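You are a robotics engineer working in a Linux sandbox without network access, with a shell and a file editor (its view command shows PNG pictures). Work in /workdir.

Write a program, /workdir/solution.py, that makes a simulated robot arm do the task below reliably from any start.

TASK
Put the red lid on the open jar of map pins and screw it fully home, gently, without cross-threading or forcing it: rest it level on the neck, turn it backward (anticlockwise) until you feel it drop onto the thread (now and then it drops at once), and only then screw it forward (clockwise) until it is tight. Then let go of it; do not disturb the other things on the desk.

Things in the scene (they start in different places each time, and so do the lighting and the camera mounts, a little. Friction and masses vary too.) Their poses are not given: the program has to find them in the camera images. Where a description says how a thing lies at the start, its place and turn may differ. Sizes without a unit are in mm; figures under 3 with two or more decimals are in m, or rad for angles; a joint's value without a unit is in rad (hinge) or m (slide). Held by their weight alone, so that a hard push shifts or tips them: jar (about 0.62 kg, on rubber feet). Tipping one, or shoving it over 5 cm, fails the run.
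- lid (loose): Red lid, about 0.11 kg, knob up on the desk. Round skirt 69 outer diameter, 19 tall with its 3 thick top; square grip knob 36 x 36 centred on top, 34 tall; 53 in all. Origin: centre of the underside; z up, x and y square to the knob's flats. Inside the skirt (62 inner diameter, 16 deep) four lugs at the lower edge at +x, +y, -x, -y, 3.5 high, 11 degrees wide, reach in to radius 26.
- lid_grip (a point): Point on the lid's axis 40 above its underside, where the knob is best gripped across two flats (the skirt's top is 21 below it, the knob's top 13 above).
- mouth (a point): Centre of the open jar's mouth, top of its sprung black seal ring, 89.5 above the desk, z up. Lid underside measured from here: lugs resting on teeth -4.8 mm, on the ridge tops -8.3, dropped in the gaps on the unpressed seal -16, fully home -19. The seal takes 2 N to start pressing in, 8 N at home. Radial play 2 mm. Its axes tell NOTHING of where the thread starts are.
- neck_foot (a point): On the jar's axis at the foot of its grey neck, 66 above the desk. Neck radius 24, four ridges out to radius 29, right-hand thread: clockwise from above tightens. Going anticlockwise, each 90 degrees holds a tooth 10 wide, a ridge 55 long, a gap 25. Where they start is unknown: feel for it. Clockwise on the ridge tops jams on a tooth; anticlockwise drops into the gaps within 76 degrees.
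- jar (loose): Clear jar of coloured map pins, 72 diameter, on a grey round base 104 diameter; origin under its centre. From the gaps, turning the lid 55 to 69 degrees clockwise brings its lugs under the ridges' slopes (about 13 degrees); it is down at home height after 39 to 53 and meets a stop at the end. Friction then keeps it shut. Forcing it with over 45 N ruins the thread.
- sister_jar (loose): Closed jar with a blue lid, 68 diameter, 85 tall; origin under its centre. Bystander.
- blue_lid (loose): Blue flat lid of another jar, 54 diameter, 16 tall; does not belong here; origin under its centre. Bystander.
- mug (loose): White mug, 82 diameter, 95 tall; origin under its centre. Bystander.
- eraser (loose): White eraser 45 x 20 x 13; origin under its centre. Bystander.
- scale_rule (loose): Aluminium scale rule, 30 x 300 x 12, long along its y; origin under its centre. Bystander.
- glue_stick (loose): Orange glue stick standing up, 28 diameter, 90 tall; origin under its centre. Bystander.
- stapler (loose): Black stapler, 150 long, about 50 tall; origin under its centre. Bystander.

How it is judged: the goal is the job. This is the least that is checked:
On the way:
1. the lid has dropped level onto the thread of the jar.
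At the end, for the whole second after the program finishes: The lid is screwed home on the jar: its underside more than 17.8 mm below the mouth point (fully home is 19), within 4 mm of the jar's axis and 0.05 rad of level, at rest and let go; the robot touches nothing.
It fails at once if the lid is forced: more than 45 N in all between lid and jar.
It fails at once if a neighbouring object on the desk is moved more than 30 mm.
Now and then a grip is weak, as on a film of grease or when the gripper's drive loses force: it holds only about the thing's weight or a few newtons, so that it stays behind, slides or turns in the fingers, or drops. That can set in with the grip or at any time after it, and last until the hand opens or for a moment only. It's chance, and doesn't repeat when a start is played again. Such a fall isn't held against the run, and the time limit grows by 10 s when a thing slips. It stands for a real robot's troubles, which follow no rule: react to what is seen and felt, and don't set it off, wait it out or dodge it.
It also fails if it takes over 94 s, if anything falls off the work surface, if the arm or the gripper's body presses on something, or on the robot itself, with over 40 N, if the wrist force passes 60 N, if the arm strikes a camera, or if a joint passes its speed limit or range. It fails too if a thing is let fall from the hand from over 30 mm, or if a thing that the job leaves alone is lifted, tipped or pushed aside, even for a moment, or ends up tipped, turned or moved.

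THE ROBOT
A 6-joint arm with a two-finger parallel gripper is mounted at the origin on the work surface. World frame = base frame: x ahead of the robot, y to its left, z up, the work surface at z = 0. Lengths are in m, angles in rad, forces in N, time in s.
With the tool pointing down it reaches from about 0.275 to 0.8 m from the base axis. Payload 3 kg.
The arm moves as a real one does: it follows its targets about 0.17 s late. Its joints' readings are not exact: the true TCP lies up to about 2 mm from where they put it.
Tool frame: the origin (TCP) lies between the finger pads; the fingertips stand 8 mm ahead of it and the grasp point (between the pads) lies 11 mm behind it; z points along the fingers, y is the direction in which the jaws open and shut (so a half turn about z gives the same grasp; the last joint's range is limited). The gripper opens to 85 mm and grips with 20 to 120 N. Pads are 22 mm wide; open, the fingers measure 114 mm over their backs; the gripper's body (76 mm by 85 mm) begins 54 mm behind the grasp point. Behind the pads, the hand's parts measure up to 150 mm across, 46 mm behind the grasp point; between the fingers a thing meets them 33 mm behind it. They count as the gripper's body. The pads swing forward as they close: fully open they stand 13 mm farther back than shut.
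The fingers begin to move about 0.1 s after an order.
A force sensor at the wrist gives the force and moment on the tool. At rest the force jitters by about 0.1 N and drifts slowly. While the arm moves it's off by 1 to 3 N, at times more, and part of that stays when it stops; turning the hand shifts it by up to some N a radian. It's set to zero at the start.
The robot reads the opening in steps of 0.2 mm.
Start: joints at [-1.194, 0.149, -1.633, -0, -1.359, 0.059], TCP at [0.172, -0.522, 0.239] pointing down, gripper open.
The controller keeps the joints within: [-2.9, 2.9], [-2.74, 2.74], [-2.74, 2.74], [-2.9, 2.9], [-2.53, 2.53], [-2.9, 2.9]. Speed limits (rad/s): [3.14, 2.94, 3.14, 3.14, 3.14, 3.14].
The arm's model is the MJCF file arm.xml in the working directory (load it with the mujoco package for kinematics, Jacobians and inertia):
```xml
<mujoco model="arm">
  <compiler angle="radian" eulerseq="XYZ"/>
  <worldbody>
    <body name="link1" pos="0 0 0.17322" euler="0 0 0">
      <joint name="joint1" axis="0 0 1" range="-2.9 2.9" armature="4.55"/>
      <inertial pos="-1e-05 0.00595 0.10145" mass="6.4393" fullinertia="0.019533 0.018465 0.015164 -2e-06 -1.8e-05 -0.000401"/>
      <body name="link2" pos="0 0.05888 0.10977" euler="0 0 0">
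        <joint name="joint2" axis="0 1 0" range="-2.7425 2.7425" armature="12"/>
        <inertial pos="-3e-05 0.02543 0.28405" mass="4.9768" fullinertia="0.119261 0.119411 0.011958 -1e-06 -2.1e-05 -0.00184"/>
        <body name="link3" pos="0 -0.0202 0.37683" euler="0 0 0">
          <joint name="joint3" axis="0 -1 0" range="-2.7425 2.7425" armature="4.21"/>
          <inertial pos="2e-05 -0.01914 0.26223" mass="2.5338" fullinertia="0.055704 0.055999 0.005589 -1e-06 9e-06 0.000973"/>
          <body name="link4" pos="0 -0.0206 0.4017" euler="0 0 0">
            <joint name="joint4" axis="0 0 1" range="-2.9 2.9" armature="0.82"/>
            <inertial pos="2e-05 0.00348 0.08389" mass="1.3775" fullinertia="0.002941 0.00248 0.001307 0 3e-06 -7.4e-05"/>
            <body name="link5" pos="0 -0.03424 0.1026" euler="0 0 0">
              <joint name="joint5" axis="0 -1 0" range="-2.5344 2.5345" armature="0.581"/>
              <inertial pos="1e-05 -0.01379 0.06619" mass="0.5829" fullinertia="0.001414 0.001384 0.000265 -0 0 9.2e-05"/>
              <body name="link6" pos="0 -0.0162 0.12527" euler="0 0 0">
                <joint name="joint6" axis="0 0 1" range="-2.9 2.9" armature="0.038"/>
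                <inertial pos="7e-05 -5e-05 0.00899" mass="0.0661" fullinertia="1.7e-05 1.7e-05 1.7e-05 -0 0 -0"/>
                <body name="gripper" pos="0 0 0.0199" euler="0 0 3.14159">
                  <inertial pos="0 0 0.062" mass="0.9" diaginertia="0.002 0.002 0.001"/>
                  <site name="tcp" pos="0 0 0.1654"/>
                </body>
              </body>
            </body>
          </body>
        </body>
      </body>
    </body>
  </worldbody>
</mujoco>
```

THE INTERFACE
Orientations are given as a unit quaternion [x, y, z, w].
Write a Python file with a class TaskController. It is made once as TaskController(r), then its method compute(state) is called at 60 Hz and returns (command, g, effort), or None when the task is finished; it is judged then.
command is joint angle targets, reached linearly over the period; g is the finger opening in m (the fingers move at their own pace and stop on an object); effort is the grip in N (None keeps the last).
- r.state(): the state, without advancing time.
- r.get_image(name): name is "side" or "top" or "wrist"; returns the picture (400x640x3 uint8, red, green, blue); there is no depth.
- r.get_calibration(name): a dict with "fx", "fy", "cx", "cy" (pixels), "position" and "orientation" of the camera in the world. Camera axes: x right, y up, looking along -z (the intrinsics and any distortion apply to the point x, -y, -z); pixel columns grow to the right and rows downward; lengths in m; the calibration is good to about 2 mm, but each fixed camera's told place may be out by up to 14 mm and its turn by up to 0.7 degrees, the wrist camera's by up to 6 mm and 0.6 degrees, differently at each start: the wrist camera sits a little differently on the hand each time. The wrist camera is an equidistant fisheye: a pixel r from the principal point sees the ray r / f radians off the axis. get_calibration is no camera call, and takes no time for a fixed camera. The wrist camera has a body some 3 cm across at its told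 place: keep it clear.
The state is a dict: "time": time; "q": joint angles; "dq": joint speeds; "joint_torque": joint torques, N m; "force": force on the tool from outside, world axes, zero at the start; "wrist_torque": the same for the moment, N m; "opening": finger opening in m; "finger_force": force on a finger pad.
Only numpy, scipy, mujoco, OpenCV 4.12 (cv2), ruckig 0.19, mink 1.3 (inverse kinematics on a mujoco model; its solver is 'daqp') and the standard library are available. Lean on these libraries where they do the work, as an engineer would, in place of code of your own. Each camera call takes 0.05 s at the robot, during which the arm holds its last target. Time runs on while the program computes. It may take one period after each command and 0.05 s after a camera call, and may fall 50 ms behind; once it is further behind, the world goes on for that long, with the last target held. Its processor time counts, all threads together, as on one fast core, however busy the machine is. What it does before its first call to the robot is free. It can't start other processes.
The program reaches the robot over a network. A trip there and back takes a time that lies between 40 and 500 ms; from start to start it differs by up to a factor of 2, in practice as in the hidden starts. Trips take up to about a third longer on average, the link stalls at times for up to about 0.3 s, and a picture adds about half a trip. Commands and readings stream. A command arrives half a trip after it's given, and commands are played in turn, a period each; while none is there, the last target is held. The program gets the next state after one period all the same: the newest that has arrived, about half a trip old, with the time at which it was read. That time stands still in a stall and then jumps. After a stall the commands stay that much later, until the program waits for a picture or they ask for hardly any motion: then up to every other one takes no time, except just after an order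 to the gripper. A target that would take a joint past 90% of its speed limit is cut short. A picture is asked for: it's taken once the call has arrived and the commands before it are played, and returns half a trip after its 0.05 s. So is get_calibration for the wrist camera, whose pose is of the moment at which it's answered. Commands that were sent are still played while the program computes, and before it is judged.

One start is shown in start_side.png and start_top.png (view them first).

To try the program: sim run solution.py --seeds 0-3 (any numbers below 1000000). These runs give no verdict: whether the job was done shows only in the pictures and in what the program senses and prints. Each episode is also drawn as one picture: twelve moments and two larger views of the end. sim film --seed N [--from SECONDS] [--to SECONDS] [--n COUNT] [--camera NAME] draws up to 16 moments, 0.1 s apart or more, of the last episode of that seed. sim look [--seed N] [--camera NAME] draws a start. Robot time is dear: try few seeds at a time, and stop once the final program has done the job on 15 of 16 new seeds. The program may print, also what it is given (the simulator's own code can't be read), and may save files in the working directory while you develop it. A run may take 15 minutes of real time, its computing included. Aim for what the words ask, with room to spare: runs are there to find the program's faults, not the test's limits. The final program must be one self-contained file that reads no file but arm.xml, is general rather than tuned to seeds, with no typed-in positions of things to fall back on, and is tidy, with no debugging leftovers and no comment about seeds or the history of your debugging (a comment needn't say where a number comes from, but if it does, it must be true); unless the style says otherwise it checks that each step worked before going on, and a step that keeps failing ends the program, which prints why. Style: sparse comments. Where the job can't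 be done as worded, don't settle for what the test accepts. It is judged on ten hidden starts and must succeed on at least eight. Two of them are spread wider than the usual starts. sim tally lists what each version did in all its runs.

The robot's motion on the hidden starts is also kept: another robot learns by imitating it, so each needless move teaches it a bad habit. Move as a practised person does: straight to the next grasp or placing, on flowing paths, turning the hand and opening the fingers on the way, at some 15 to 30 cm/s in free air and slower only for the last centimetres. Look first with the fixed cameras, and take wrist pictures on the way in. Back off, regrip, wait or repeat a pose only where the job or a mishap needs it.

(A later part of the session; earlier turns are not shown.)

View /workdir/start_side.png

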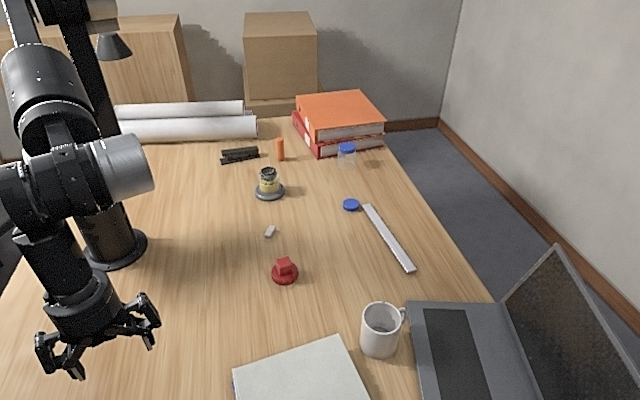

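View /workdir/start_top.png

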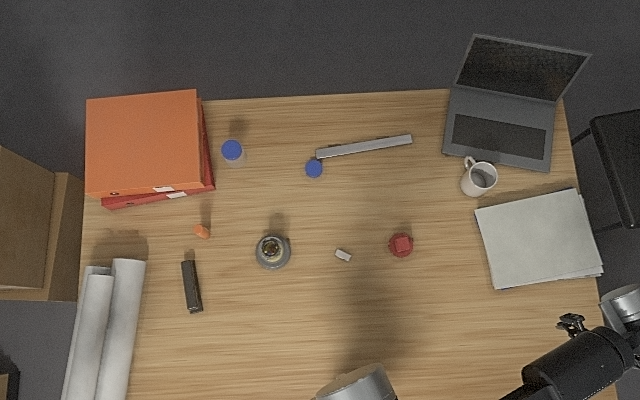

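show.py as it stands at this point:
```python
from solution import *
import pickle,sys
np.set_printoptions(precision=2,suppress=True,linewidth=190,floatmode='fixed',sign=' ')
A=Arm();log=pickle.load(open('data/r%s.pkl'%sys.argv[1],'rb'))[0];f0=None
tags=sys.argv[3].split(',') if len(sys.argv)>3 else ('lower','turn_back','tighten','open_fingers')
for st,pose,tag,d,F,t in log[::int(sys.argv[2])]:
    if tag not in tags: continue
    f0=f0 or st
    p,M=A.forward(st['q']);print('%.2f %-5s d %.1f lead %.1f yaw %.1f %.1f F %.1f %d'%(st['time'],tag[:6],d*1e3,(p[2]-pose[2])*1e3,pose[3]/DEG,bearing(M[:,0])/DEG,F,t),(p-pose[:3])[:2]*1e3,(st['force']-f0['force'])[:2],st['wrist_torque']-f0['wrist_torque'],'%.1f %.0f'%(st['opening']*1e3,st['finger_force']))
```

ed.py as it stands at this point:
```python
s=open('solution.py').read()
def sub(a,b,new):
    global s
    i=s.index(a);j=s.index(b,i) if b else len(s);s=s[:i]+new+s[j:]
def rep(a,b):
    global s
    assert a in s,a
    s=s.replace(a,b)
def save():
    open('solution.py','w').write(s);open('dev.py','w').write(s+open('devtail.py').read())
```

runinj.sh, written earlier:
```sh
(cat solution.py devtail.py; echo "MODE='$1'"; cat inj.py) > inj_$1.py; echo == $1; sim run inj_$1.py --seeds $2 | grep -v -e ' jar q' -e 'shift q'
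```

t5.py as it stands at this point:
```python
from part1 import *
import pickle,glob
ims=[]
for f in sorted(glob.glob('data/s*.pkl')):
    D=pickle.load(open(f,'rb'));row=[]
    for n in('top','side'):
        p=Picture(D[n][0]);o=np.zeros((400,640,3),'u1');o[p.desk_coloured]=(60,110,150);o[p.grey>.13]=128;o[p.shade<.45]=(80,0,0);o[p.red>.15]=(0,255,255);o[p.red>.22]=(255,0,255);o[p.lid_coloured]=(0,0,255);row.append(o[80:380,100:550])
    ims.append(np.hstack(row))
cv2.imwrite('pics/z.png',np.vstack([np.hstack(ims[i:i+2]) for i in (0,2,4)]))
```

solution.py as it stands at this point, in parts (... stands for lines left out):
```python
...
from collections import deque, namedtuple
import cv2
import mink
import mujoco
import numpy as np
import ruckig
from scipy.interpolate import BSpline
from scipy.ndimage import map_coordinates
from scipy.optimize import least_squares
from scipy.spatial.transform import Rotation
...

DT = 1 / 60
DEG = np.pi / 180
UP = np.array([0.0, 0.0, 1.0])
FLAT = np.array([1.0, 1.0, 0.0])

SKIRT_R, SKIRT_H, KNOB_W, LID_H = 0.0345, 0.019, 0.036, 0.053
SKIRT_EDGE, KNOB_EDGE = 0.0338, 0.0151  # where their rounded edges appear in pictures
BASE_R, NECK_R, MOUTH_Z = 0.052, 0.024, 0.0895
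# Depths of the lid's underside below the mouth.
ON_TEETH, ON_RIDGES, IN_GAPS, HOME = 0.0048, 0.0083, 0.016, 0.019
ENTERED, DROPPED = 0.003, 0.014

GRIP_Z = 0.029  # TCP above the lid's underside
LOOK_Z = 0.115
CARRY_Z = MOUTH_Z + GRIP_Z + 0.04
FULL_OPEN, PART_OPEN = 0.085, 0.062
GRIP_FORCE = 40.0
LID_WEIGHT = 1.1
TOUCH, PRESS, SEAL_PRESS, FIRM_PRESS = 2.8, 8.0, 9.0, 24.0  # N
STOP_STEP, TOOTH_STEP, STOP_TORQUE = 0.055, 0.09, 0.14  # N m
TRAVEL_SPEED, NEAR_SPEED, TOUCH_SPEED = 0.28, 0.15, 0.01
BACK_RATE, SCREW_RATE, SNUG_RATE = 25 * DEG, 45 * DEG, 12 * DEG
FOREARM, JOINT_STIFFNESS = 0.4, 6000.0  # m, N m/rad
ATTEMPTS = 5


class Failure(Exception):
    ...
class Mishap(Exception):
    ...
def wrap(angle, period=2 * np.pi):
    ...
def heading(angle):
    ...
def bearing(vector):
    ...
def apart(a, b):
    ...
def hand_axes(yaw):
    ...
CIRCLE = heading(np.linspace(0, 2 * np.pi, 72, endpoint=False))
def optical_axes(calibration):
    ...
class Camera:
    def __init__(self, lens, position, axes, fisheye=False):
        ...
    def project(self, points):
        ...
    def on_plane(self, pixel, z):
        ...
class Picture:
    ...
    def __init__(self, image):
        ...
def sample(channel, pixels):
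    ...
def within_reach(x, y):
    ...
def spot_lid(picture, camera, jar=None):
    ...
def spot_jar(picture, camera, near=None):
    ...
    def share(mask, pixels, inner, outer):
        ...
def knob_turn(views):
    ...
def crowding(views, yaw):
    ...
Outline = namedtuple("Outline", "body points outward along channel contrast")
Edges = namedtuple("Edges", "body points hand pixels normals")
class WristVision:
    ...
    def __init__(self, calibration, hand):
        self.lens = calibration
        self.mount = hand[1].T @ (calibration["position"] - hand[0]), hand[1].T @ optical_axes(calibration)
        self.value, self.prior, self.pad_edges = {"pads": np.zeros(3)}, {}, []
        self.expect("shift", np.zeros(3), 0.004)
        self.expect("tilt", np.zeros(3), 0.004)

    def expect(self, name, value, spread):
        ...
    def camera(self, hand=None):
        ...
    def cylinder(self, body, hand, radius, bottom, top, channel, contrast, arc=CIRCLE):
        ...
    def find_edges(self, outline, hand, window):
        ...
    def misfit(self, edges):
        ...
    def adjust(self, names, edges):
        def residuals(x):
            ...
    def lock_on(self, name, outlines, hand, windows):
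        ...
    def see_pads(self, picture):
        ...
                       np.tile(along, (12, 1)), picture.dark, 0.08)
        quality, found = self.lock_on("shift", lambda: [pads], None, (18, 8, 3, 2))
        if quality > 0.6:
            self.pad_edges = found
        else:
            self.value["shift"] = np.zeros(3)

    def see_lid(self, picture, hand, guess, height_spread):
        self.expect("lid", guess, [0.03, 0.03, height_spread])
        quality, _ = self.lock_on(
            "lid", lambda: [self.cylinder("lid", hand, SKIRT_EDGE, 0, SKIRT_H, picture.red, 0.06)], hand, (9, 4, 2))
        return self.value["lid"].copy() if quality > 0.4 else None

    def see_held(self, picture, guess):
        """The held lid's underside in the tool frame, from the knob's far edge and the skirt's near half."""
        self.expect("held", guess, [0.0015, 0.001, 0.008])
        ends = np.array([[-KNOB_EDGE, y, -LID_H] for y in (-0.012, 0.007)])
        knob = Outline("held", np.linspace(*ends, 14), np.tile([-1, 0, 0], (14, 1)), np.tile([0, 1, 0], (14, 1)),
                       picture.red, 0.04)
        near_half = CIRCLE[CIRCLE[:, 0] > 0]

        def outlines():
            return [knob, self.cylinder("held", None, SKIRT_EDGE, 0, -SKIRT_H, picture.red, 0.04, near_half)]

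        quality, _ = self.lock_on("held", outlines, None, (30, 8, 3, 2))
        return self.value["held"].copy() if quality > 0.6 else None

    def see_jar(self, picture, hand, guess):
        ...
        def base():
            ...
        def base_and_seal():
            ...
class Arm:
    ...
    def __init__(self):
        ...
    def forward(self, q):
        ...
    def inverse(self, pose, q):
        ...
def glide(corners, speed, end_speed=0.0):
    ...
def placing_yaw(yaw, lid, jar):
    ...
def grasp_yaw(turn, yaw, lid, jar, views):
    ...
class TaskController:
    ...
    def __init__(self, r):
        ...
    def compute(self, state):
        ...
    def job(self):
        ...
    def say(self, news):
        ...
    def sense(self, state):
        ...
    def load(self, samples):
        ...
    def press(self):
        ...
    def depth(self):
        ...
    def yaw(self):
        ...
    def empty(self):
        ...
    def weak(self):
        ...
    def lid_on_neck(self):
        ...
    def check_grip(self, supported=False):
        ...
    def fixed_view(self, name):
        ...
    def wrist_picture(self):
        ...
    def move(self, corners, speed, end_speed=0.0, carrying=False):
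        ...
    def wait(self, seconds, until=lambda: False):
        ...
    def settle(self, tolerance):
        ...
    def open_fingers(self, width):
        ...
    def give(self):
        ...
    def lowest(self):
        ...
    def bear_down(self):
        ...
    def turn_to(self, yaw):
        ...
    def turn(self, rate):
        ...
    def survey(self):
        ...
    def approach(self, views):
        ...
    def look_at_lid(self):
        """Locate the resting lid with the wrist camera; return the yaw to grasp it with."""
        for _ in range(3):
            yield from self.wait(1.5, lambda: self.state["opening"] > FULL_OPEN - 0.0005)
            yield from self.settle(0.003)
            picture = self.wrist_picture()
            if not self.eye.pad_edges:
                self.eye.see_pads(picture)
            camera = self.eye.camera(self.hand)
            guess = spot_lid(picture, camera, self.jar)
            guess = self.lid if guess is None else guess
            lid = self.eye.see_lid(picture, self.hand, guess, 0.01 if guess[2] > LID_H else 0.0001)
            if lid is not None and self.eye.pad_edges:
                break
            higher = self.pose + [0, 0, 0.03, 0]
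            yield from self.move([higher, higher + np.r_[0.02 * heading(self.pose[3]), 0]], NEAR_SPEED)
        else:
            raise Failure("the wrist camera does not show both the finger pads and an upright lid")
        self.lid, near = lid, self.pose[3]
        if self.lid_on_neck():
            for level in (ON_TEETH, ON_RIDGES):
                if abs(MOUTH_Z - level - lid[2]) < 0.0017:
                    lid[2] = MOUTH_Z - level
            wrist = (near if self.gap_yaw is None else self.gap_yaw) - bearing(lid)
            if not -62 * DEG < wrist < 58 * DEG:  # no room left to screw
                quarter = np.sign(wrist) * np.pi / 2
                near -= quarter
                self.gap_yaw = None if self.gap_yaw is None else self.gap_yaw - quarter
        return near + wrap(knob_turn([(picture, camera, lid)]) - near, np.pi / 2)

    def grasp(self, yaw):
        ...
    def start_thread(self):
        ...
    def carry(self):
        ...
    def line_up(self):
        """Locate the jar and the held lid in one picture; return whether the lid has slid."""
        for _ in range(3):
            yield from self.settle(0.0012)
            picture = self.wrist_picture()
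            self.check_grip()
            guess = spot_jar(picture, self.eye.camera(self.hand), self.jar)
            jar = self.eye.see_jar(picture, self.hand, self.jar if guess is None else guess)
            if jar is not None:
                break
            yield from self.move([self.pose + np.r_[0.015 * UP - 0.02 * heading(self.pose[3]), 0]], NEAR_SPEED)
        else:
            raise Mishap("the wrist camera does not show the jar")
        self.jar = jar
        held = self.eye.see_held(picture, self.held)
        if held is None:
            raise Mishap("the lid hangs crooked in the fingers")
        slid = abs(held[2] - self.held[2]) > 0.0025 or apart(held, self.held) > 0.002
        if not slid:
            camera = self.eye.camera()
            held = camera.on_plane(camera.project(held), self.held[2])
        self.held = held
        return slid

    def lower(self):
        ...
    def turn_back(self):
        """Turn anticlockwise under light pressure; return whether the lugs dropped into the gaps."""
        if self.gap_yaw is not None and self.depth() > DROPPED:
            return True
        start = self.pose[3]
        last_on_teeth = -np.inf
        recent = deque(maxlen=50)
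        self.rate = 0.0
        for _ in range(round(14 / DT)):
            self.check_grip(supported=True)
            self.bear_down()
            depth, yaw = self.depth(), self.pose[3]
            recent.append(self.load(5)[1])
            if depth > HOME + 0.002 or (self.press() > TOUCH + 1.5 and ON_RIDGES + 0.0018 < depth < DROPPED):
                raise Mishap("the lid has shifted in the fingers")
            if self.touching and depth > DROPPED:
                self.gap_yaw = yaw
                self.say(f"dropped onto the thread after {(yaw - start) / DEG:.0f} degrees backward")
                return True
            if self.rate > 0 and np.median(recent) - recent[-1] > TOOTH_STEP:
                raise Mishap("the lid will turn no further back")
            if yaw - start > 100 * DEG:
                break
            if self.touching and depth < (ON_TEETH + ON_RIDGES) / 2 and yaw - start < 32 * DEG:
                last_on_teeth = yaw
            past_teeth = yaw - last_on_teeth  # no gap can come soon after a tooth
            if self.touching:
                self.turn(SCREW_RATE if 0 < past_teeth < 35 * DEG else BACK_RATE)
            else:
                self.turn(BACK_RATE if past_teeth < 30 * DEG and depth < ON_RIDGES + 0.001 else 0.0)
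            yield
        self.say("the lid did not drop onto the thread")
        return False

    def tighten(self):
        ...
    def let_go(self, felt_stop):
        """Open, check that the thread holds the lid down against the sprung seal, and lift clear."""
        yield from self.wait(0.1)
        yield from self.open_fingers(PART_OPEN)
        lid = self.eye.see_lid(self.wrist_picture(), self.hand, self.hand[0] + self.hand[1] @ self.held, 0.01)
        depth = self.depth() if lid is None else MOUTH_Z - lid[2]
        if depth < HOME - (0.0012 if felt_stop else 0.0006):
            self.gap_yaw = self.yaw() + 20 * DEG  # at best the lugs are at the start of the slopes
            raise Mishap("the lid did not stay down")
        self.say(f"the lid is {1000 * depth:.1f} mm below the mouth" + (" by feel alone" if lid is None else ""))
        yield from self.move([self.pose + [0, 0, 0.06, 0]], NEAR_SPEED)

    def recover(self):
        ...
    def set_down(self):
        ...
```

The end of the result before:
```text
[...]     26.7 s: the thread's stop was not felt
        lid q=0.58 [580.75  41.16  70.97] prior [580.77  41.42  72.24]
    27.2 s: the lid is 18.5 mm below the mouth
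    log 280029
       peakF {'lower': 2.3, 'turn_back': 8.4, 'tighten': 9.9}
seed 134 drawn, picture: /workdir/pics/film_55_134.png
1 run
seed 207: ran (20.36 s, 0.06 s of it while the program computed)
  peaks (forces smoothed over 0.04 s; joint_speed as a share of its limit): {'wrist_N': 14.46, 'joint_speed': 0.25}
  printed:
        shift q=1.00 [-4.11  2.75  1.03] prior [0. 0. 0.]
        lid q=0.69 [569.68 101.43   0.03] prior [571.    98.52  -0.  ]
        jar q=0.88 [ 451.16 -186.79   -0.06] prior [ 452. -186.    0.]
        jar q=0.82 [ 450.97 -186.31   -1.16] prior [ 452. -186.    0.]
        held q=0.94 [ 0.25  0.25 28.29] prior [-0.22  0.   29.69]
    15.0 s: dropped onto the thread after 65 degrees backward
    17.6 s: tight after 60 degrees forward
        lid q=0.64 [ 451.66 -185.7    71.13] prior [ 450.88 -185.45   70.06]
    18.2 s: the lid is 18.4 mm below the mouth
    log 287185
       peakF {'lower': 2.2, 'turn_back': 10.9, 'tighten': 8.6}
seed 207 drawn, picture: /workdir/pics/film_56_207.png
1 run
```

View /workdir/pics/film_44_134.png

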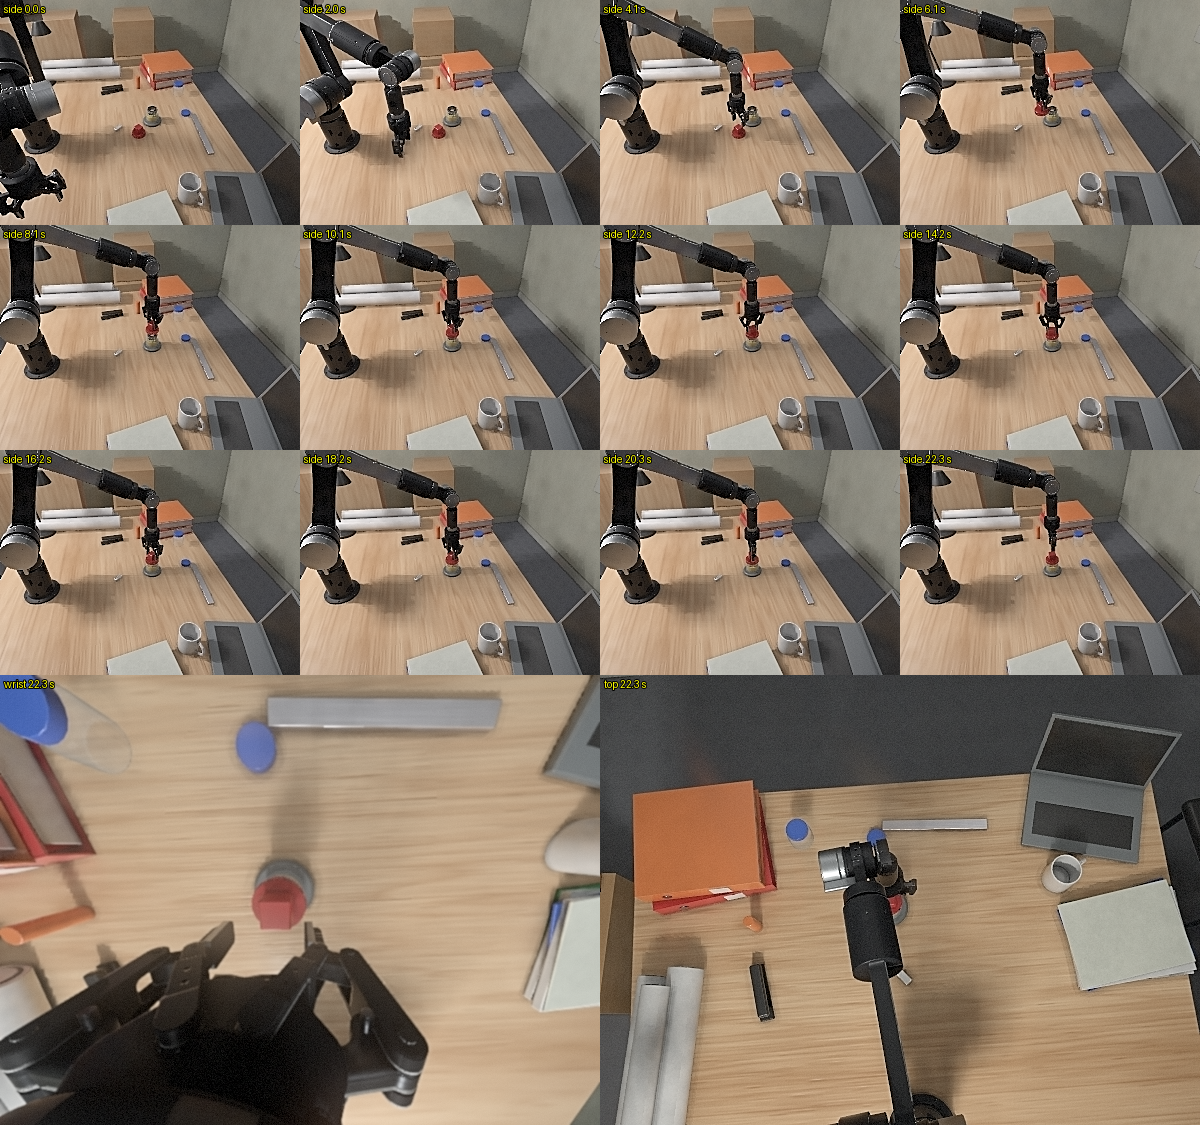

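```bash
cd /workdir; python show.py 280897 5 lower,turn_back | cut -c1-140 | awk '$1>9.6&&$1<13.4'; python show.py 280029 12 turn_back,tighten | cut -c1-140 | awk '$1<20&&$1>15'; python - <<'E'
from solution import *
import pickle,glob,solution
np.set_printoptions(precision=1,suppress=True);A=Arm()
for f in sorted(glob.glob('data/r*.pkl')):
    log,P,cal=pickle.load(open(f,'rb'));P=[p for p in P if p[0]=='wrist']
    W=WristVision(cal['wrist'],A.forward(log[0][0]['q']));W.see_pads(Picture(P[0][1]))
    for r in(.0338,.034):
        solution.SKIRT_EDGE=r;print(f,r,[W.see_held(Picture(p[1]),np.array([0,0,.0296]))*1e3 for p in P if .03<p[2]['opening']<.04])
E
```

```text
9.67 lower d -8.2 lead 7.5 yaw 47.2 47.2 F 0.1 0 [ 0.45  0.10] [ 0.51  0.32] [-0.02 -0.01  0.00] 35.5 40
9.74 lower d -6.4 lead 6.5 yaw 47.2 47.2 F 0.0 0 [ 0.23  0.02] [ 0.42  0.09] [-0.00 -0.01  0.02] 35.5 40
9.83 lower d -4.6 lead 4.6 yaw 47.2 47.2 F -0.2 0 [ 0.11 -0.03] [ 0.74  0.06] [-0.00  0.01  0.01] 35.5 40
9.91 lower d -3.3 lead 3.4 yaw 47.2 47.2 F -0.3 0 [ 0.08 -0.04] [ 0.73  0.25] [ 0.00  0.00  0.00] 35.5 40
10.00 lower d -2.0 lead 2.0 yaw 47.2 47.2 F -0.0 0 [ 0.06 -0.05] [ 0.39  0.66] [-0.02  0.01  0.00] 35.5 40
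10.07 lower d -1.1 lead 1.7 yaw 47.2 47.2 F -0.0 0 [ 0.05 -0.05] [ 0.44  0.23] [-0.02 -0.01  0.00] 35.5 40
10.17 lower d -0.3 lead 1.7 yaw 47.2 47.2 F -0.3 0 [ 0.01 -0.07] [ 0.17  0.08] [-0.02 -0.02  0.00] 35.5 40
10.24 lower d -0.0 lead 1.7 yaw 47.2 47.2 F -0.1 0 [ 0.00 -0.07] [ 0.24  0.11] [ 0.01 -0.00  0.01] 35.5 40
10.32 lower d 0.4 lead 1.7 yaw 47.2 47.2 F -0.2 0 [ 0.08 -0.04] [ 0.10  0.20] [-0.00 -0.02  0.01] 35.5 40
10.42 lower d 1.1 lead 1.7 yaw 47.2 47.2 F -0.2 0 [ 0.08 -0.04] [ 0.53  0.24] [-0.02 -0.01  0.00] 35.5 40
10.50 lower d 1.6 lead 1.7 yaw 47.2 47.2 F -0.1 0 [ 0.01 -0.07] [ 0.49  0.39] [-0.01 -0.01  0.01] 35.5 40
10.58 lower d 2.1 lead 1.7 yaw 47.2 47.2 F -0.0 0 [ 0.03 -0.06] [ 0.50  0.19] [-0.02 -0.01  0.02] 35.5 40
10.66 lower d 2.7 lead 1.7 yaw 47.2 47.2 F 0.2 0 [ 0.03 -0.06] [ 0.55  0.25] [ 0.01 -0.01  0.01] 35.5 40
10.69 lower d 2.9 lead 1.7 yaw 47.2 47.2 F 0.1 0 [ 0.03 -0.06] [ 0.41  0.33] [ 0.01 -0.01  0.01] 35.5 40
10.82 lower d 3.8 lead 1.2 yaw 47.2 47.2 F 0.1 0 [ 0.02 -0.06] [ 0.09 -0.23] [-0.01 -0.01  0.00] 35.5 40
10.91 lower d 4.2 lead 1.0 yaw 47.2 47.2 F 0.7 0 [ 0.03 -0.06] [-0.33  0.08] [-0.05  0.04 -0.00] 35.5 41
10.99 turn_b d 4.2 lead 0.9 yaw 47.4 47.2 F 2.9 1 [ 0.06 -0.06] [-0.82  0.14] [-0.08  0.13 -0.01] 35.5 41
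11.08 turn_b d 4.3 lead 0.8 yaw 49.2 47.2 F 5.6 1 [ 0.17 -0.06] [-1.55 -0.15] [-0.15  0.33 -0.00] 35.5 41
11.17 turn_b d 4.4 lead 0.7 yaw 51.3 47.2 F 8.4 1 [ 0.24 -0.08] [-2.02 -0.15] [-0.17  0.46 -0.01] 35.5 41
11.25 turn_b d 4.4 lead 0.7 yaw 53.4 48.1 F 9.2 1 [ 0.47 -0.03] [-0.96 -0.07] [-0.11  0.27 -0.05] 35.5 41
11.32 turn_b d 4.4 lead 0.7 yaw 55.5 49.5 F 9.3 1 [ 0.67 -0.00] [-0.05  0.15] [-0.07  0.16 -0.06] 35.5 41
11.41 turn_b d 4.4 lead 0.7 yaw 57.5 51.2 F 9.0 1 [ 0.79  0.00] [ 0.45  0.68] [-0.03  0.10 -0.05] 35.5 41
11.49 turn_b d 4.4 lead 0.7 yaw 59.6 53.1 F 8.4 1 [ 0.87 -0.01] [ 0.28  0.35] [-0.01  0.08 -0.05] 35.5 41
11.57 turn_b d 4.4 lead 0.7 yaw 61.7 55.0 F 7.6 1 [ 0.95 -0.01] [ 0.88  0.15] [ 0.03  0.02 -0.04] 35.5 41
11.66 turn_b d 4.4 lead 0.7 yaw 63.8 57.0 F 5.9 1 [ 1.02 -0.02] [ 0.67  0.54] [ 0.07 -0.01 -0.03] 35.5 41
11.73 turn_b d 4.4 lead 0.7 yaw 65.9 58.9 F 3.6 1 [ 1.09 -0.03] [ 0.94  0.56] [ 0.09 -0.04 -0.01] 35.5 41
11.82 turn_b d 4.5 lead 0.6 yaw 68.0 61.2 F 3.4 1 [ 0.95  0.11] [ 0.65 -0.06] [ 0.05 -0.11 -0.01] 35.5 41
11.91 turn_b d 4.9 lead 0.6 yaw 70.0 63.3 F 1.6 0 [ 0.51  0.28] [ 0.32  0.15] [-0.01 -0.03 -0.01] 35.5 40
12.00 turn_b d 5.3 lead 0.6 yaw 72.1 65.6 F -0.0 0 [ 0.07  0.26] [ 0.29 -0.02] [-0.00 -0.01  0.01] 35.5 40
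12.07 turn_b d 5.4 lead 1.7 yaw 74.2 67.5 F -0.1 0 [-0.04  0.25] [ 0.11  0.02] [-0.01  0.01 -0.01] 35.5 40
12.17 turn_b d 5.5 lead 1.7 yaw 76.3 69.8 F -0.2 0 [-0.16  0.22] [-0.12 -0.00] [-0.01  0.01  0.00] 35.5 40
12.24 turn_b d 5.9 lead 1.7 yaw 78.4 71.6 F -0.0 0 [ 0.12  0.34] [-0.17  0.16] [-0.01 -0.01 -0.01] 35.5 40
12.32 turn_b d 6.8 lead 1.7 yaw 80.5 73.7 F -0.1 0 [ 0.09  0.33] [ 0.24  0.11] [ 0.00 -0.01  0.00] 35.5 40
12.42 turn_b d 7.4 lead 1.2 yaw 82.5 76.0 F -0.3 0 [-0.04  0.29] [ 0.46  0.34] [-0.01 -0.02 -0.01] 35.5 40
12.49 turn_b d 7.7 lead 0.8 yaw 84.9 77.9 F 4.0 1 [ 0.05  0.31] [-0.97 -0.31] [-0.18  0.14 -0.03] 35.5 41
12.58 turn_b d 7.8 lead 0.8 yaw 88.5 80.2 F 7.8 1 [ 0.41  0.43] [-0.30  0.11] [-0.18  0.09 -0.05] 35.5 41
12.67 turn_b d 7.8 lead 0.8 yaw 92.3 82.4 F 8.2 1 [ 0.70  0.56] [-0.12  0.07] [-0.14  0.05 -0.04] 35.5 41
12.75 turn_b d 7.8 lead 0.8 yaw 96.0 85.1 F 7.8 1 [ 0.86  0.63] [-0.50 -0.03] [-0.12  0.04 -0.06] 35.5 41
12.82 turn_b d 7.8 lead 0.8 yaw 99.8 88.1 F 8.2 1 [ 0.93  0.70] [-1.23  0.34] [-0.08  0.17 -0.04] 35.5 41
12.91 turn_b d 7.8 lead 0.8 yaw 103.5 91.6 F 8.6 1 [ 0.98  0.77] [-2.13  0.73] [-0.05  0.35 -0.06] 35.5 41
12.99 turn_b d 7.9 lead 0.7 yaw 106.5 95.3 F 10.0 1 [ 0.96  0.84] [-2.84  0.73] [-0.04  0.51 -0.08] 35.5 42
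13.07 turn_b d 7.9 lead 0.6 yaw 108.5 99.0 F 15.9 1 [ 0.88  0.84] [-3.32  0.71] [-0.06  0.73 -0.12] 35.5 42
13.16 turn_b d 7.9 lead 0.6 yaw 110.6 102.5 F 15.7 1 [ 0.89  0.89] [-5.10  0.41] [-0.10  1.04 -0.14] 35.5 42
13.24 turn_b d 8.0 lead 0.6 yaw 112.7 105.4 F 15.3 1 [ 0.89  0.93] [-5.41  0.20] [-0.12  1.27 -0.13] 35.5 42
15.03 turn_b d 8.0 lead 0.8 yaw 55.9 49.6 F 3.4 1 [-0.03  0.63] [-0.26  2.53] [ 0.22 -0.07 -0.04] 35.5 41
15.23 turn_b d 8.0 lead 0.7 yaw 64.7 54.8 F 8.2 1 [ 0.46  0.66] [ 0.02  3.22] [ 0.25 -0.06 -0.05] 35.5 41
15.43 turn_b d 8.0 lead 0.7 yaw 73.7 62.6 F 8.3 1 [ 0.62  0.66] [-0.33  3.68] [ 0.26 -0.06 -0.03] 35.5 41
15.62 turn_b d 8.0 lead 0.7 yaw 81.2 71.1 F 7.7 1 [ 0.69  0.65] [-0.61  3.57] [ 0.26 -0.05 -0.04] 35.5 41
15.83 turn_b d 8.0 lead 0.7 yaw 86.2 79.3 F 7.5 1 [ 0.73  0.65] [-1.51  4.08] [ 0.26 -0.07 -0.03] 35.5 41
16.03 turn_b d 8.0 lead 0.7 yaw 91.2 84.8 F 6.3 1 [ 0.75  0.66] [-1.88  3.88] [ 0.29 -0.10  0.00] 35.5 41
16.23 turn_b d 8.1 lead 0.7 yaw 96.2 89.9 F 2.7 1 [ 0.75  0.66] [-1.74  3.90] [ 0.33 -0.15  0.01] 35.5 40
16.43 turn_b d 8.7 lead 0.7 yaw 100.4 94.9 F -0.1 0 [ 0.03  0.57] [-2.19  3.54] [ 0.27 -0.13  0.05] 35.5 40
16.62 turn_b d 9.2 lead 2.0 yaw 100.4 99.0 F 0.1 0 [-0.06  0.56] [-1.85  3.84] [ 0.27 -0.13  0.04] 35.5 40
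16.83 turn_b d 11.4 lead 2.0 yaw 100.4 100.3 F -0.1 0 [-0.20  0.54] [-2.34  3.45] [ 0.27 -0.14  0.04] 35.5 40
17.03 turn_b d 12.8 lead 2.0 yaw 100.4 100.4 F -0.1 0 [-0.02  0.56] [-2.10  3.74] [ 0.28 -0.13  0.04] 35.5 40
17.23 turn_b d 14.4 lead 2.9 yaw 100.4 100.5 F 0.1 0 [-0.05  0.56] [-2.23  3.76] [ 0.27 -0.14  0.05] 35.5 40
17.43 tighte d 16.3 lead 3.0 yaw 100.4 100.5 F 3.0 1 [ 0.00  0.57] [-3.35  4.03] [ 0.26  0.05  0.03] 35.5 40
17.63 tighte d 18.3 lead 1.1 yaw 96.1 100.5 F 7.5 1 [-0.00  0.57] [-4.84  4.13] [ 0.25  0.24  0.02] 35.5 41
17.83 tighte d 18.7 lead 0.7 yaw 87.1 97.3 F 8.2 1 [ 0.36  0.60] [-2.58  3.43] [ 0.12 -0.03  0.12] 35.5 41
18.02 tighte d 18.8 lead 0.7 yaw 78.1 89.7 F 8.1 1 [ 0.48  0.62] [-1.74  3.28] [ 0.12 -0.14  0.13] 35.5 41
18.23 tighte d 18.9 lead 0.6 yaw 69.1 80.4 F 8.8 1 [ 0.43  0.63] [-1.35  2.54] [ 0.13 -0.15  0.13] 35.5 41
18.42 tighte d 19.0 lead 0.6 yaw 60.1 72.2 F 8.3 1 [ 0.36  0.65] [-0.35  3.24] [ 0.14 -0.15  0.14] 35.5 41
18.63 tighte d 19.1 lead 0.5 yaw 51.5 62.5 F 8.7 1 [ 0.28  0.68] [-0.05  2.68] [ 0.13 -0.17  0.12] 35.5 41
18.82 tighte d 19.2 lead 0.5 yaw 47.2 54.5 F 8.7 1 [ 0.25  0.70] [ 0.31  2.19] [ 0.15 -0.17  0.11] 35.5 41
19.02 tighte d 19.2 lead 0.4 yaw 44.7 48.7 F 8.9 1 [ 0.22  0.71] [ 0.27  1.75] [ 0.13 -0.16  0.10] 35.5 41
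19.23 tighte d 19.3 lead 0.4 yaw 42.3 45.6 F 8.7 1 [ 0.21  0.72] [ 0.81  1.85] [ 0.14 -0.17  0.11] 35.5 41
19.42 tighte d 19.3 lead 0.4 yaw 39.9 43.4 F 8.9 1 [ 0.19  0.73] [ 0.61  1.96] [ 0.15 -0.16  0.11] 35.5 41
19.62 tighte d 19.3 lead 0.4 yaw 37.5 40.9 F 9.0 1 [ 0.18  0.74] [ 0.48  1.84] [ 0.15 -0.17  0.12] 35.5 41
19.83 tighte d 19.3 lead 0.4 yaw 35.1 38.4 F 9.1 1 [ 0.16  0.76] [ 1.00  1.62] [ 0.16 -0.16  0.12] 35.5 41
data/r280029.pkl 0.0338 [array([ 0.3,  0.3, 27.8])]
data/r280029.pkl 0.034 [array([ 0. ,  0.2, 28.2])]
data/r280897.pkl 0.0338 [array([-0.8,  0.2, 28.2])]
data/r280897.pkl 0.034 [array([-1.1,  0.2, 28.7])]
data/r287185.pkl 0.0338 [array([ 0.5,  0.4, 28. ])]
data/r287185.pkl 0.034 [array([ 0.2,  0.3, 28.4])]
```

```bash
cd /workdir; python - <<'E'
from ed import *
rep('''SKIRT_EDGE, KNOB_EDGE = 0.0338, 0.0151  # where their rounded edges appear in pictures''','''SKIRT_EDGE, HELD_SKIRT_EDGE, KNOB_EDGE = 0.0338, 0.034, 0.0151  # where the rounded edges appear in pictures''')
rep('"held", None, SKIRT_EDGE','"held", None, HELD_SKIRT_EDGE')
rep('''        self.expect("shift"''','''        self.height_error = 0.0  # how much too high a nearby lid appears
        self.expect("shift"''')
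sub("    def see_lid","    def see_held",'''    def see_lid(self, picture, hand, guess):
        """A resting lid's underside; its height is measured unless it stands on the desk."""
        raised = guess[2] > LID_H
        self.expect("lid", guess, [0.03, 0.03, 0.01 if raised else 0.0001])
        quality, _ = self.lock_on(
            "lid", lambda: [self.cylinder("lid", hand, SKIRT_EDGE, 0, SKIRT_H, picture.red, 0.06)], hand, (9, 4, 2))
        return self.value["lid"] - UP * self.height_error * raised if quality > 0.4 else None

''')
rep(", guess, 0.01 if guess[2] > LID_H else 0.0001)",", guess)")
rep("self.hand[1] @ self.held, 0.01)","self.hand[1] @ self.held)")
rep('''        slid = abs(held[2] - self.held[2]) > 0.0025 or apart(held, self.held) > 0.002
        if not slid:
            camera = self.eye.camera()
            held = camera.on_plane(camera.project(held), self.held[2])
''','''        slid = not -0.003 < held[2] - self.held[2] < 0.002 or apart(held, self.held) > 0.002
        if not slid:
            self.eye.height_error = self.held[2] - held[2]
            camera = self.eye.camera()
            held = 0.6 * camera.on_plane(camera.project(held), self.held[2]) + 0.4 * self.held
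''')
rep("recent[-1] > TOOTH_STEP:","recent[-1] > TOOTH_STEP * max(1, self.press() / PRESS):")
rep("0.055, 0.09, 0.14","0.055, 0.1, 0.14")
save()
E
awk 'length>120' solution.py; for s in 126 134; do sim run solution.py --seeds $s; done; sim run solution.py --seeds 300-303
```

```text
seed 126: ran (20.79 s, 0.05 s of it while the program computed)
  peaks (forces smoothed over 0.04 s; joint_speed as a share of its limit): {'wrist_N': 13.55, 'joint_speed': 0.25}
  printed:
    15.1 s: dropped onto the thread after 81 degrees backward
    18.0 s: tight after 66 degrees forward
    18.6 s: the lid is 18.9 mm below the mouth
seed 126 drawn, picture: /workdir/pics/film_57_126.png
1 run
seed 134: ran (18.43 s, 0.05 s of it while the program computed)
  peaks (forces smoothed over 0.04 s; joint_speed as a share of its limit): {'wrist_N': 16.7, 'joint_speed': 0.25}
  printed:
    13.0 s: dropped onto the thread after 68 degrees backward
    15.7 s: tight after 65 degrees forward
    16.2 s: the lid is 19.4 mm below the mouth
seed 134 drawn, picture: /workdir/pics/film_58_134.png
1 run
seed 300: ran (19.28 s, 0.06 s of it while the program computed)
  peaks (forces smoothed over 0.04 s; joint_speed as a share of its limit): {'wrist_N': 9.51, 'joint_speed': 0.25}
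  printed:
    14.5 s: dropped onto the thread after 52 degrees backward
    16.7 s: tight after 60 degrees forward
    17.1 s: the lid is 19.0 mm below the mouth
seed 301: ran (19.62 s, 0.06 s of it while the program computed)
  peaks (forces smoothed over 0.04 s; joint_speed as a share of its limit): {'wrist_N': 14.26, 'joint_speed': 0.25}
  printed:
    14.8 s: dropped onto the thread after 71 degrees backward
    16.8 s: tight after 57 degrees forward
    17.4 s: the lid is 20.1 mm below the mouth
seed 302: ran (21.26 s, 0.06 s of it while the program computed)
  peaks (forces smoothed over 0.04 s; joint_speed as a share of its limit): {'wrist_N': 8.96, 'joint_speed': 0.25}
  printed:
    7.1 s: the lid slipped out of the fingers
    16.7 s: dropped onto the thread after 0 degrees backward
    18.6 s: tight after 56 degrees forward
    19.1 s: the lid is 18.5 mm below the mouth
seed 303: ran (19.32 s, 0.06 s of it while the program computed)
  peaks (forces smoothed over 0.04 s; joint_speed as a share of its limit): {'wrist_N': 16.23, 'joint_speed': 0.24}
  printed:
    14.3 s: dropped onto the thread after 47 degrees backward
    16.6 s: tight after 62 degrees forward
    17.2 s: the lid is 19.7 mm below the mouth
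seed 300 drawn, picture: /workdir/pics/film_62_300.png
seed 301 drawn, picture: /workdir/pics/film_62_301.png
seed 302 drawn, picture: /workdir/pics/film_62_302.png
seed 303 drawn, picture: /workdir/pics/film_62_303.png
4 run
```

```bash
cd /workdir; for s in 304-309 310-315; do sim run solution.py --seeds $s | grep -v drawn; done; sim tally | tail -1; python - <<'E'
import cv2,glob,numpy as np
ims=[]
for k in range(300,316):
    im=cv2.imread(glob.glob(f'pics/film_*_{k}.png')[0])
    a=cv2.resize(im[830:970,215:355],(225,225),interpolation=cv2.INTER_CUBIC);b=im[450:675,960:1185]
    o=np.hstack([a,b]);cv2.putText(o,str(k),(4,16),0,.55,(0,0,0),2);ims.append(o)
cv2.imwrite('pics/z.png',np.vstack([np.hstack(ims[i:i+4]) for i in range(0,16,4)]))
E
```

View /workdir/pics/z.png

```text
seed 304: ran (17.81 s, 0.05 s of it while the program computed)
  peaks (forces smoothed over 0.04 s; joint_speed as a share of its limit): {'wrist_N': 14.75, 'joint_speed': 0.25}
  printed:
    12.4 s: dropped onto the thread after 28 degrees backward
    15.2 s: tight after 67 degrees forward
    15.7 s: the lid is 21.0 mm below the mouth
seed 305: ran (22.64 s, 0.05 s of it while the program computed)
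  peaks (forces smoothed over 0.04 s; joint_speed as a share of its limit): {'wrist_N': 13.81, 'joint_speed': 0.25}
  printed:
    11.9 s: the lid has shifted in the fingers
    17.1 s: dropped onto the thread after 42 degrees backward
    20.0 s: tight after 68 degrees forward
    20.5 s: the lid is 19.6 mm below the mouth
seed 306: ran (26.0 s, 0.06 s of it while the program computed)
  peaks (forces smoothed over 0.04 s; joint_speed as a share of its limit): {'wrist_N': 17.28, 'joint_speed': 0.59}
  printed:
    6.9 s: the lid slipped out of the fingers
    20.2 s: dropped onto the thread after 47 degrees backward
    23.2 s: tight after 68 degrees forward
    23.8 s: the lid is 19.2 mm below the mouth
seed 307: ran (40.48 s, 0.05 s of it while the program computed)
  peaks (forces smoothed over 0.04 s; joint_speed as a share of its limit): {'wrist_N': 13.55, 'joint_speed': 0.25}
  printed:
    8.0 s: the lid hangs crooked in the fingers
    20.0 s: the lid hangs crooked in the fingers
    36.1 s: dropped onto the thread after 0 degrees backward
    37.8 s: tight after 54 degrees forward
    38.3 s: the lid is 19.6 mm below the mouth
seed 308: ran (21.99 s, 0.06 s of it while the program computed)
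  peaks (forces smoothed over 0.04 s; joint_speed as a share of its limit): {'wrist_N': 14.83, 'joint_speed': 0.26}
  printed:
    17.1 s: dropped onto the thread after 76 degrees backward
    19.3 s: tight after 60 degrees forward
    19.8 s: the lid is 18.5 mm below the mouth
seed 309: ran (24.72 s, 0.05 s of it while the program computed)
  peaks (forces smoothed over 0.04 s; joint_speed as a share of its limit): {'wrist_N': 18.62, 'joint_speed': 0.19}
  printed:
    12.9 s: the lid slid in the fingers and may not be level
    15.4 s: the lid has shifted in the fingers
    17.8 s: the lid has shifted in the fingers
    20.1 s: the lid has shifted in the fingers
    22.3 s: the lid has shifted in the fingers
    23.4 s: giving up, the lid was not home after 5 grasps
6 run
seed 310: ran (17.72 s, 0.06 s of it while the program computed)
  peaks (forces smoothed over 0.04 s; joint_speed as a share of its limit): {'wrist_N': 13.91, 'joint_speed': 0.25}
  printed:
    12.8 s: dropped onto the thread after 12 degrees backward
    15.1 s: tight after 61 degrees forward
    15.6 s: the lid is 19.0 mm below the mouth
seed 311: ran (19.23 s, 0.06 s of it while the program computed)
  peaks (forces smoothed over 0.04 s; joint_speed as a share of its limit): {'wrist_N': 16.4, 'joint_speed': 0.25}
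  printed:
    14.1 s: dropped onto the thread after 56 degrees backward
    16.5 s: tight after 61 degrees forward
    17.1 s: the lid is 20.2 mm below the mouth
seed 312: ran (21.51 s, 0.06 s of it while the program computed)
  peaks (forces smoothed over 0.04 s; joint_speed as a share of its limit): {'wrist_N': 13.7, 'joint_speed': 0.25}
  printed:
    16.3 s: dropped onto the thread after 57 degrees backward
    18.8 s: tight after 63 degrees forward
    19.3 s: the lid is 19.4 mm below the mouth
seed 313: ran (18.56 s, 0.06 s of it while the program computed)
  peaks (forces smoothed over 0.04 s; joint_speed as a share of its limit): {'wrist_N': 13.8, 'joint_speed': 0.25}
  printed:
    13.6 s: dropped onto the thread after 54 degrees backward
    15.9 s: tight after 61 degrees forward
    16.4 s: the lid is 19.6 mm below the mouth
seed 314: ran (22.9 s, 0.06 s of it while the program computed)
  peaks (forces smoothed over 0.04 s; joint_speed as a share of its limit): {'wrist_N': 14.25, 'joint_speed': 0.67}
  printed:
    6.7 s: the lid slipped out of the fingers
    17.9 s: dropped onto the thread after 0 degrees backward
    20.1 s: tight after 60 degrees forward
    20.7 s: the lid is 18.9 mm below the mouth
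seed 315: ran (19.32 s, 0.05 s of it while the program computed)
  peaks (forces smoothed over 0.04 s; joint_speed as a share of its limit): {'wrist_N': 10.63, 'joint_speed': 0.27}
  printed:
    14.2 s: dropped onto the thread after 30 degrees backward
    16.5 s: tight after 61 degrees forward
    17.1 s: the lid is 19.0 mm below the mouth
6 run
version 24, solution.py as it stands: 18 runs, on seeds 126,134,300-315; peak wrist force 19 N, highest fall 0 mm, largest shift of a thing to be left alone 0 mm
```

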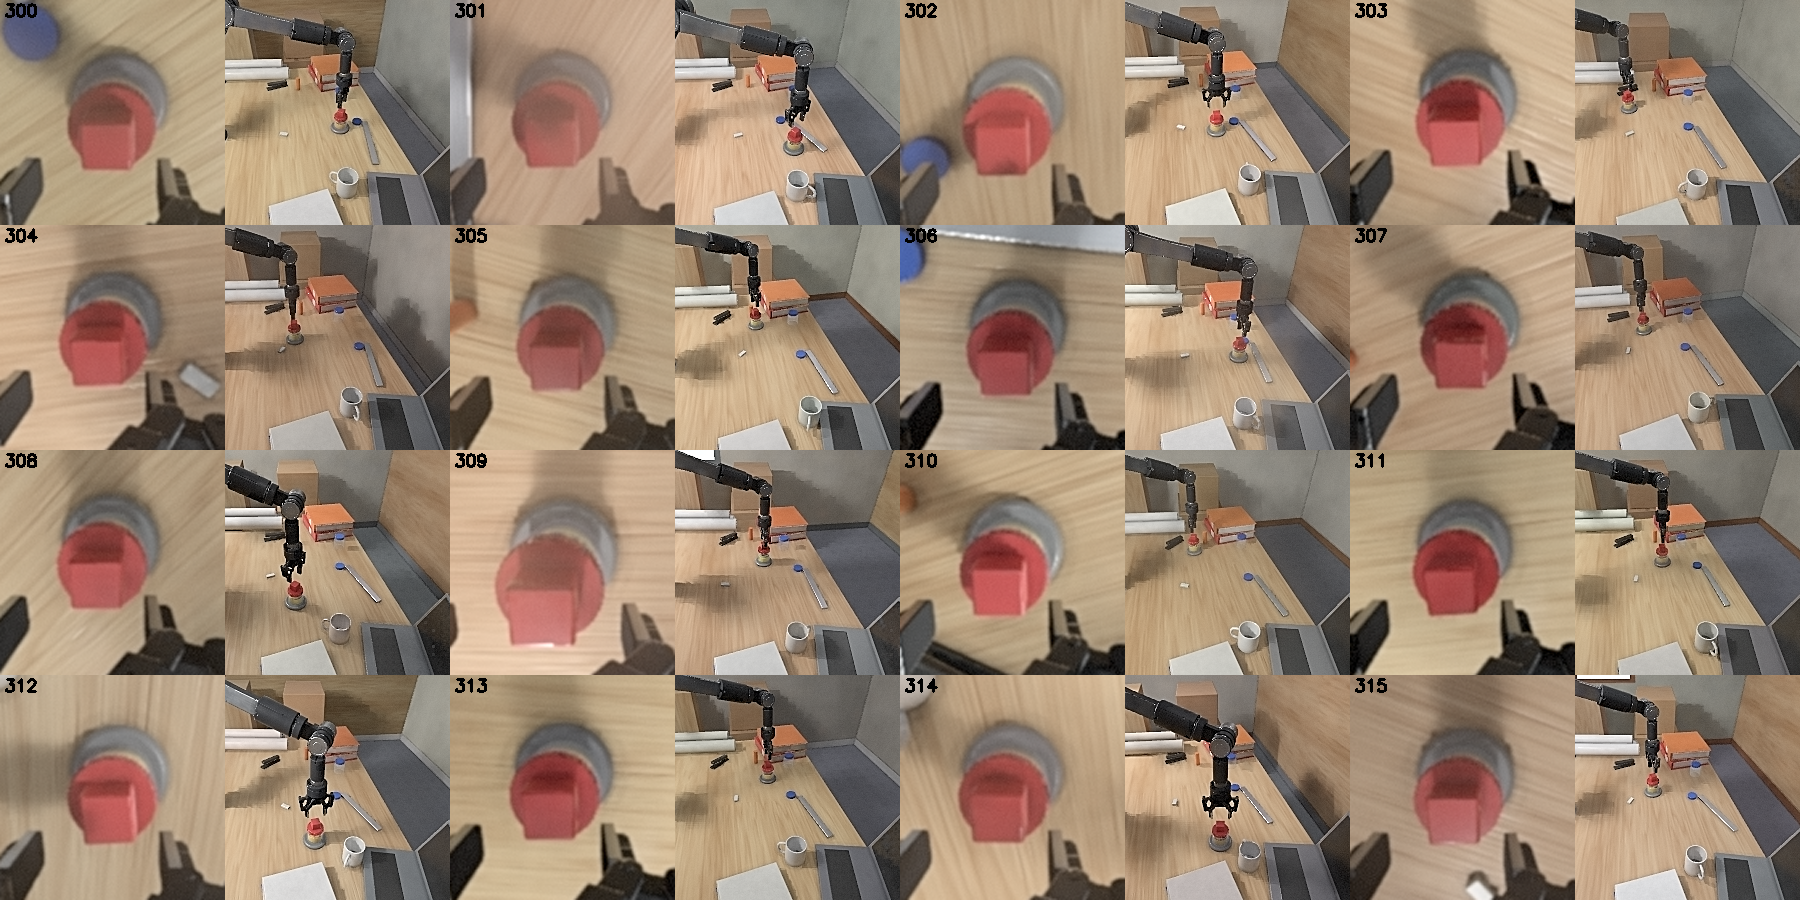

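```bash
cd /workdir; a=$(sim film --seed 309 --from 5.5 --to 23 --n 12 --camera wrist | grep -o '/workdir.*png'); cp $a pics/f309.png; b=$(sim film --seed 307 --from 5 --to 32 --n 10 --camera wrist | grep -o '/workdir.*png'); cp $b pics/f307.png; mkdir -p scratch; mv core.py part1.py probe*.py t[0-9]*.py g.py m.py show.py ed.py dev*.py inj*.py runinj.sh data looks scratch/; rm -rf __pycache__; ls; grep -n "open(\|pickle\|seed" solution.py; sim tally | tail -1
```

View /workdir/pics/f309.png

View /workdir/pics/f307.png

```text
arm.xml
pics
scratch
solution.py
start_side.png
start_top.png
version 24, solution.py as it stands: 18 runs, on seeds 126,134,300-315; peak wrist force 19 N, highest fall 0 mm, largest shift of a thing to be left alone 0 mm
```

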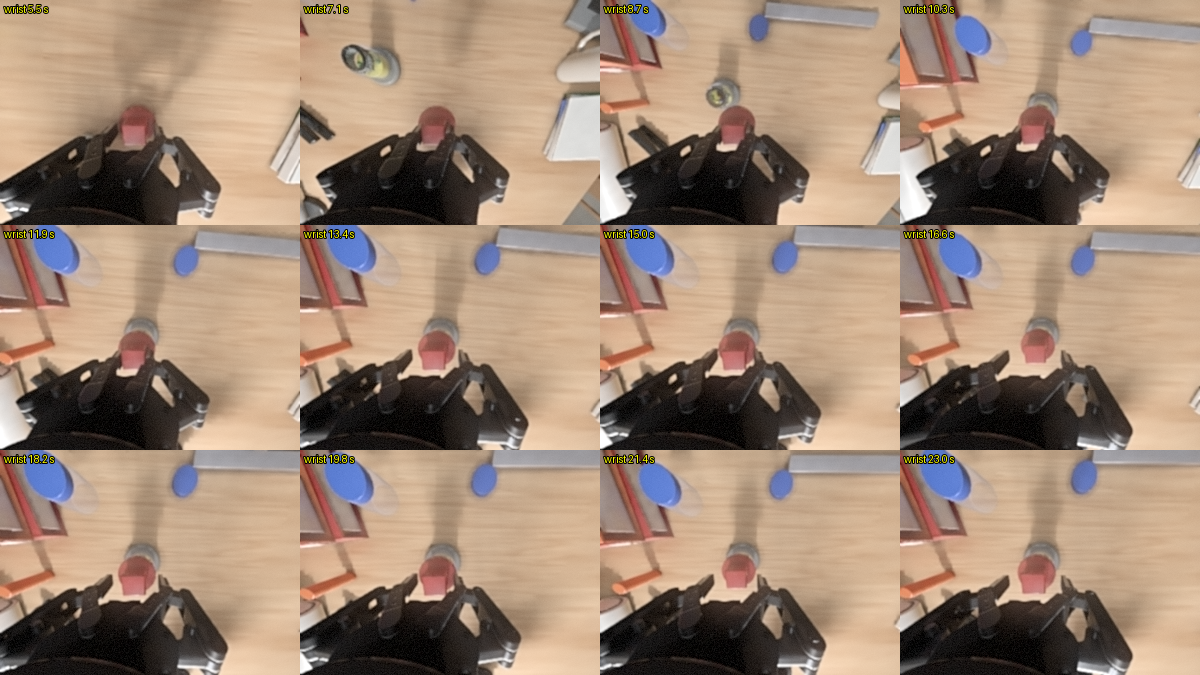

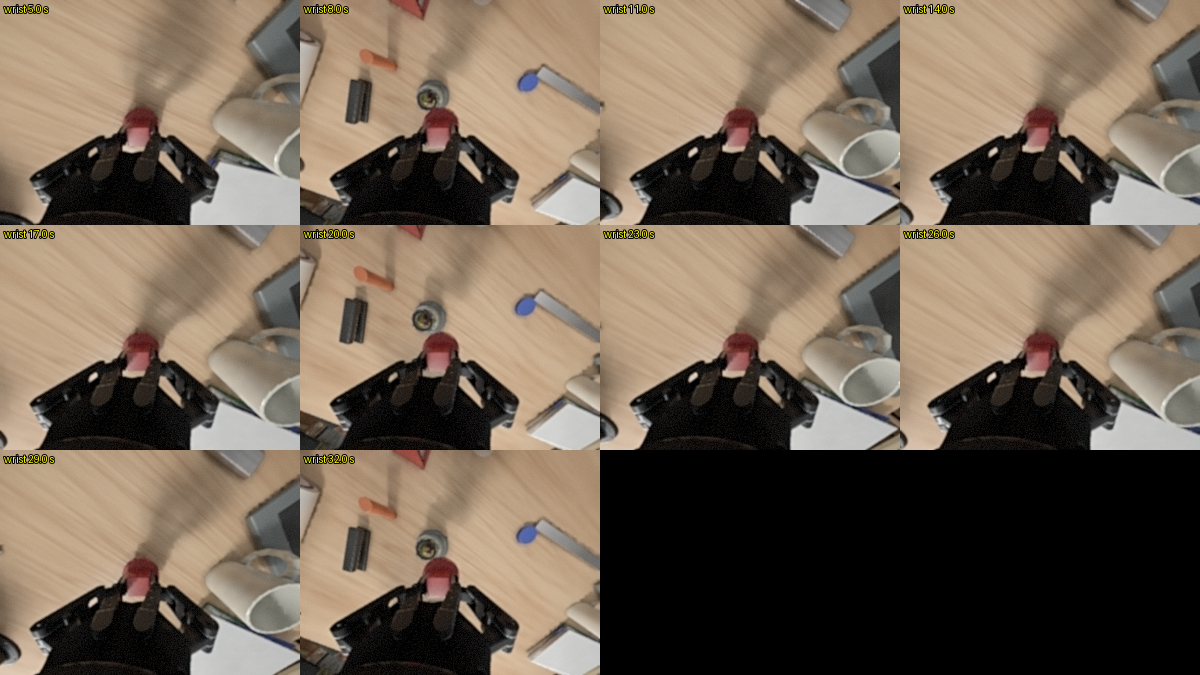

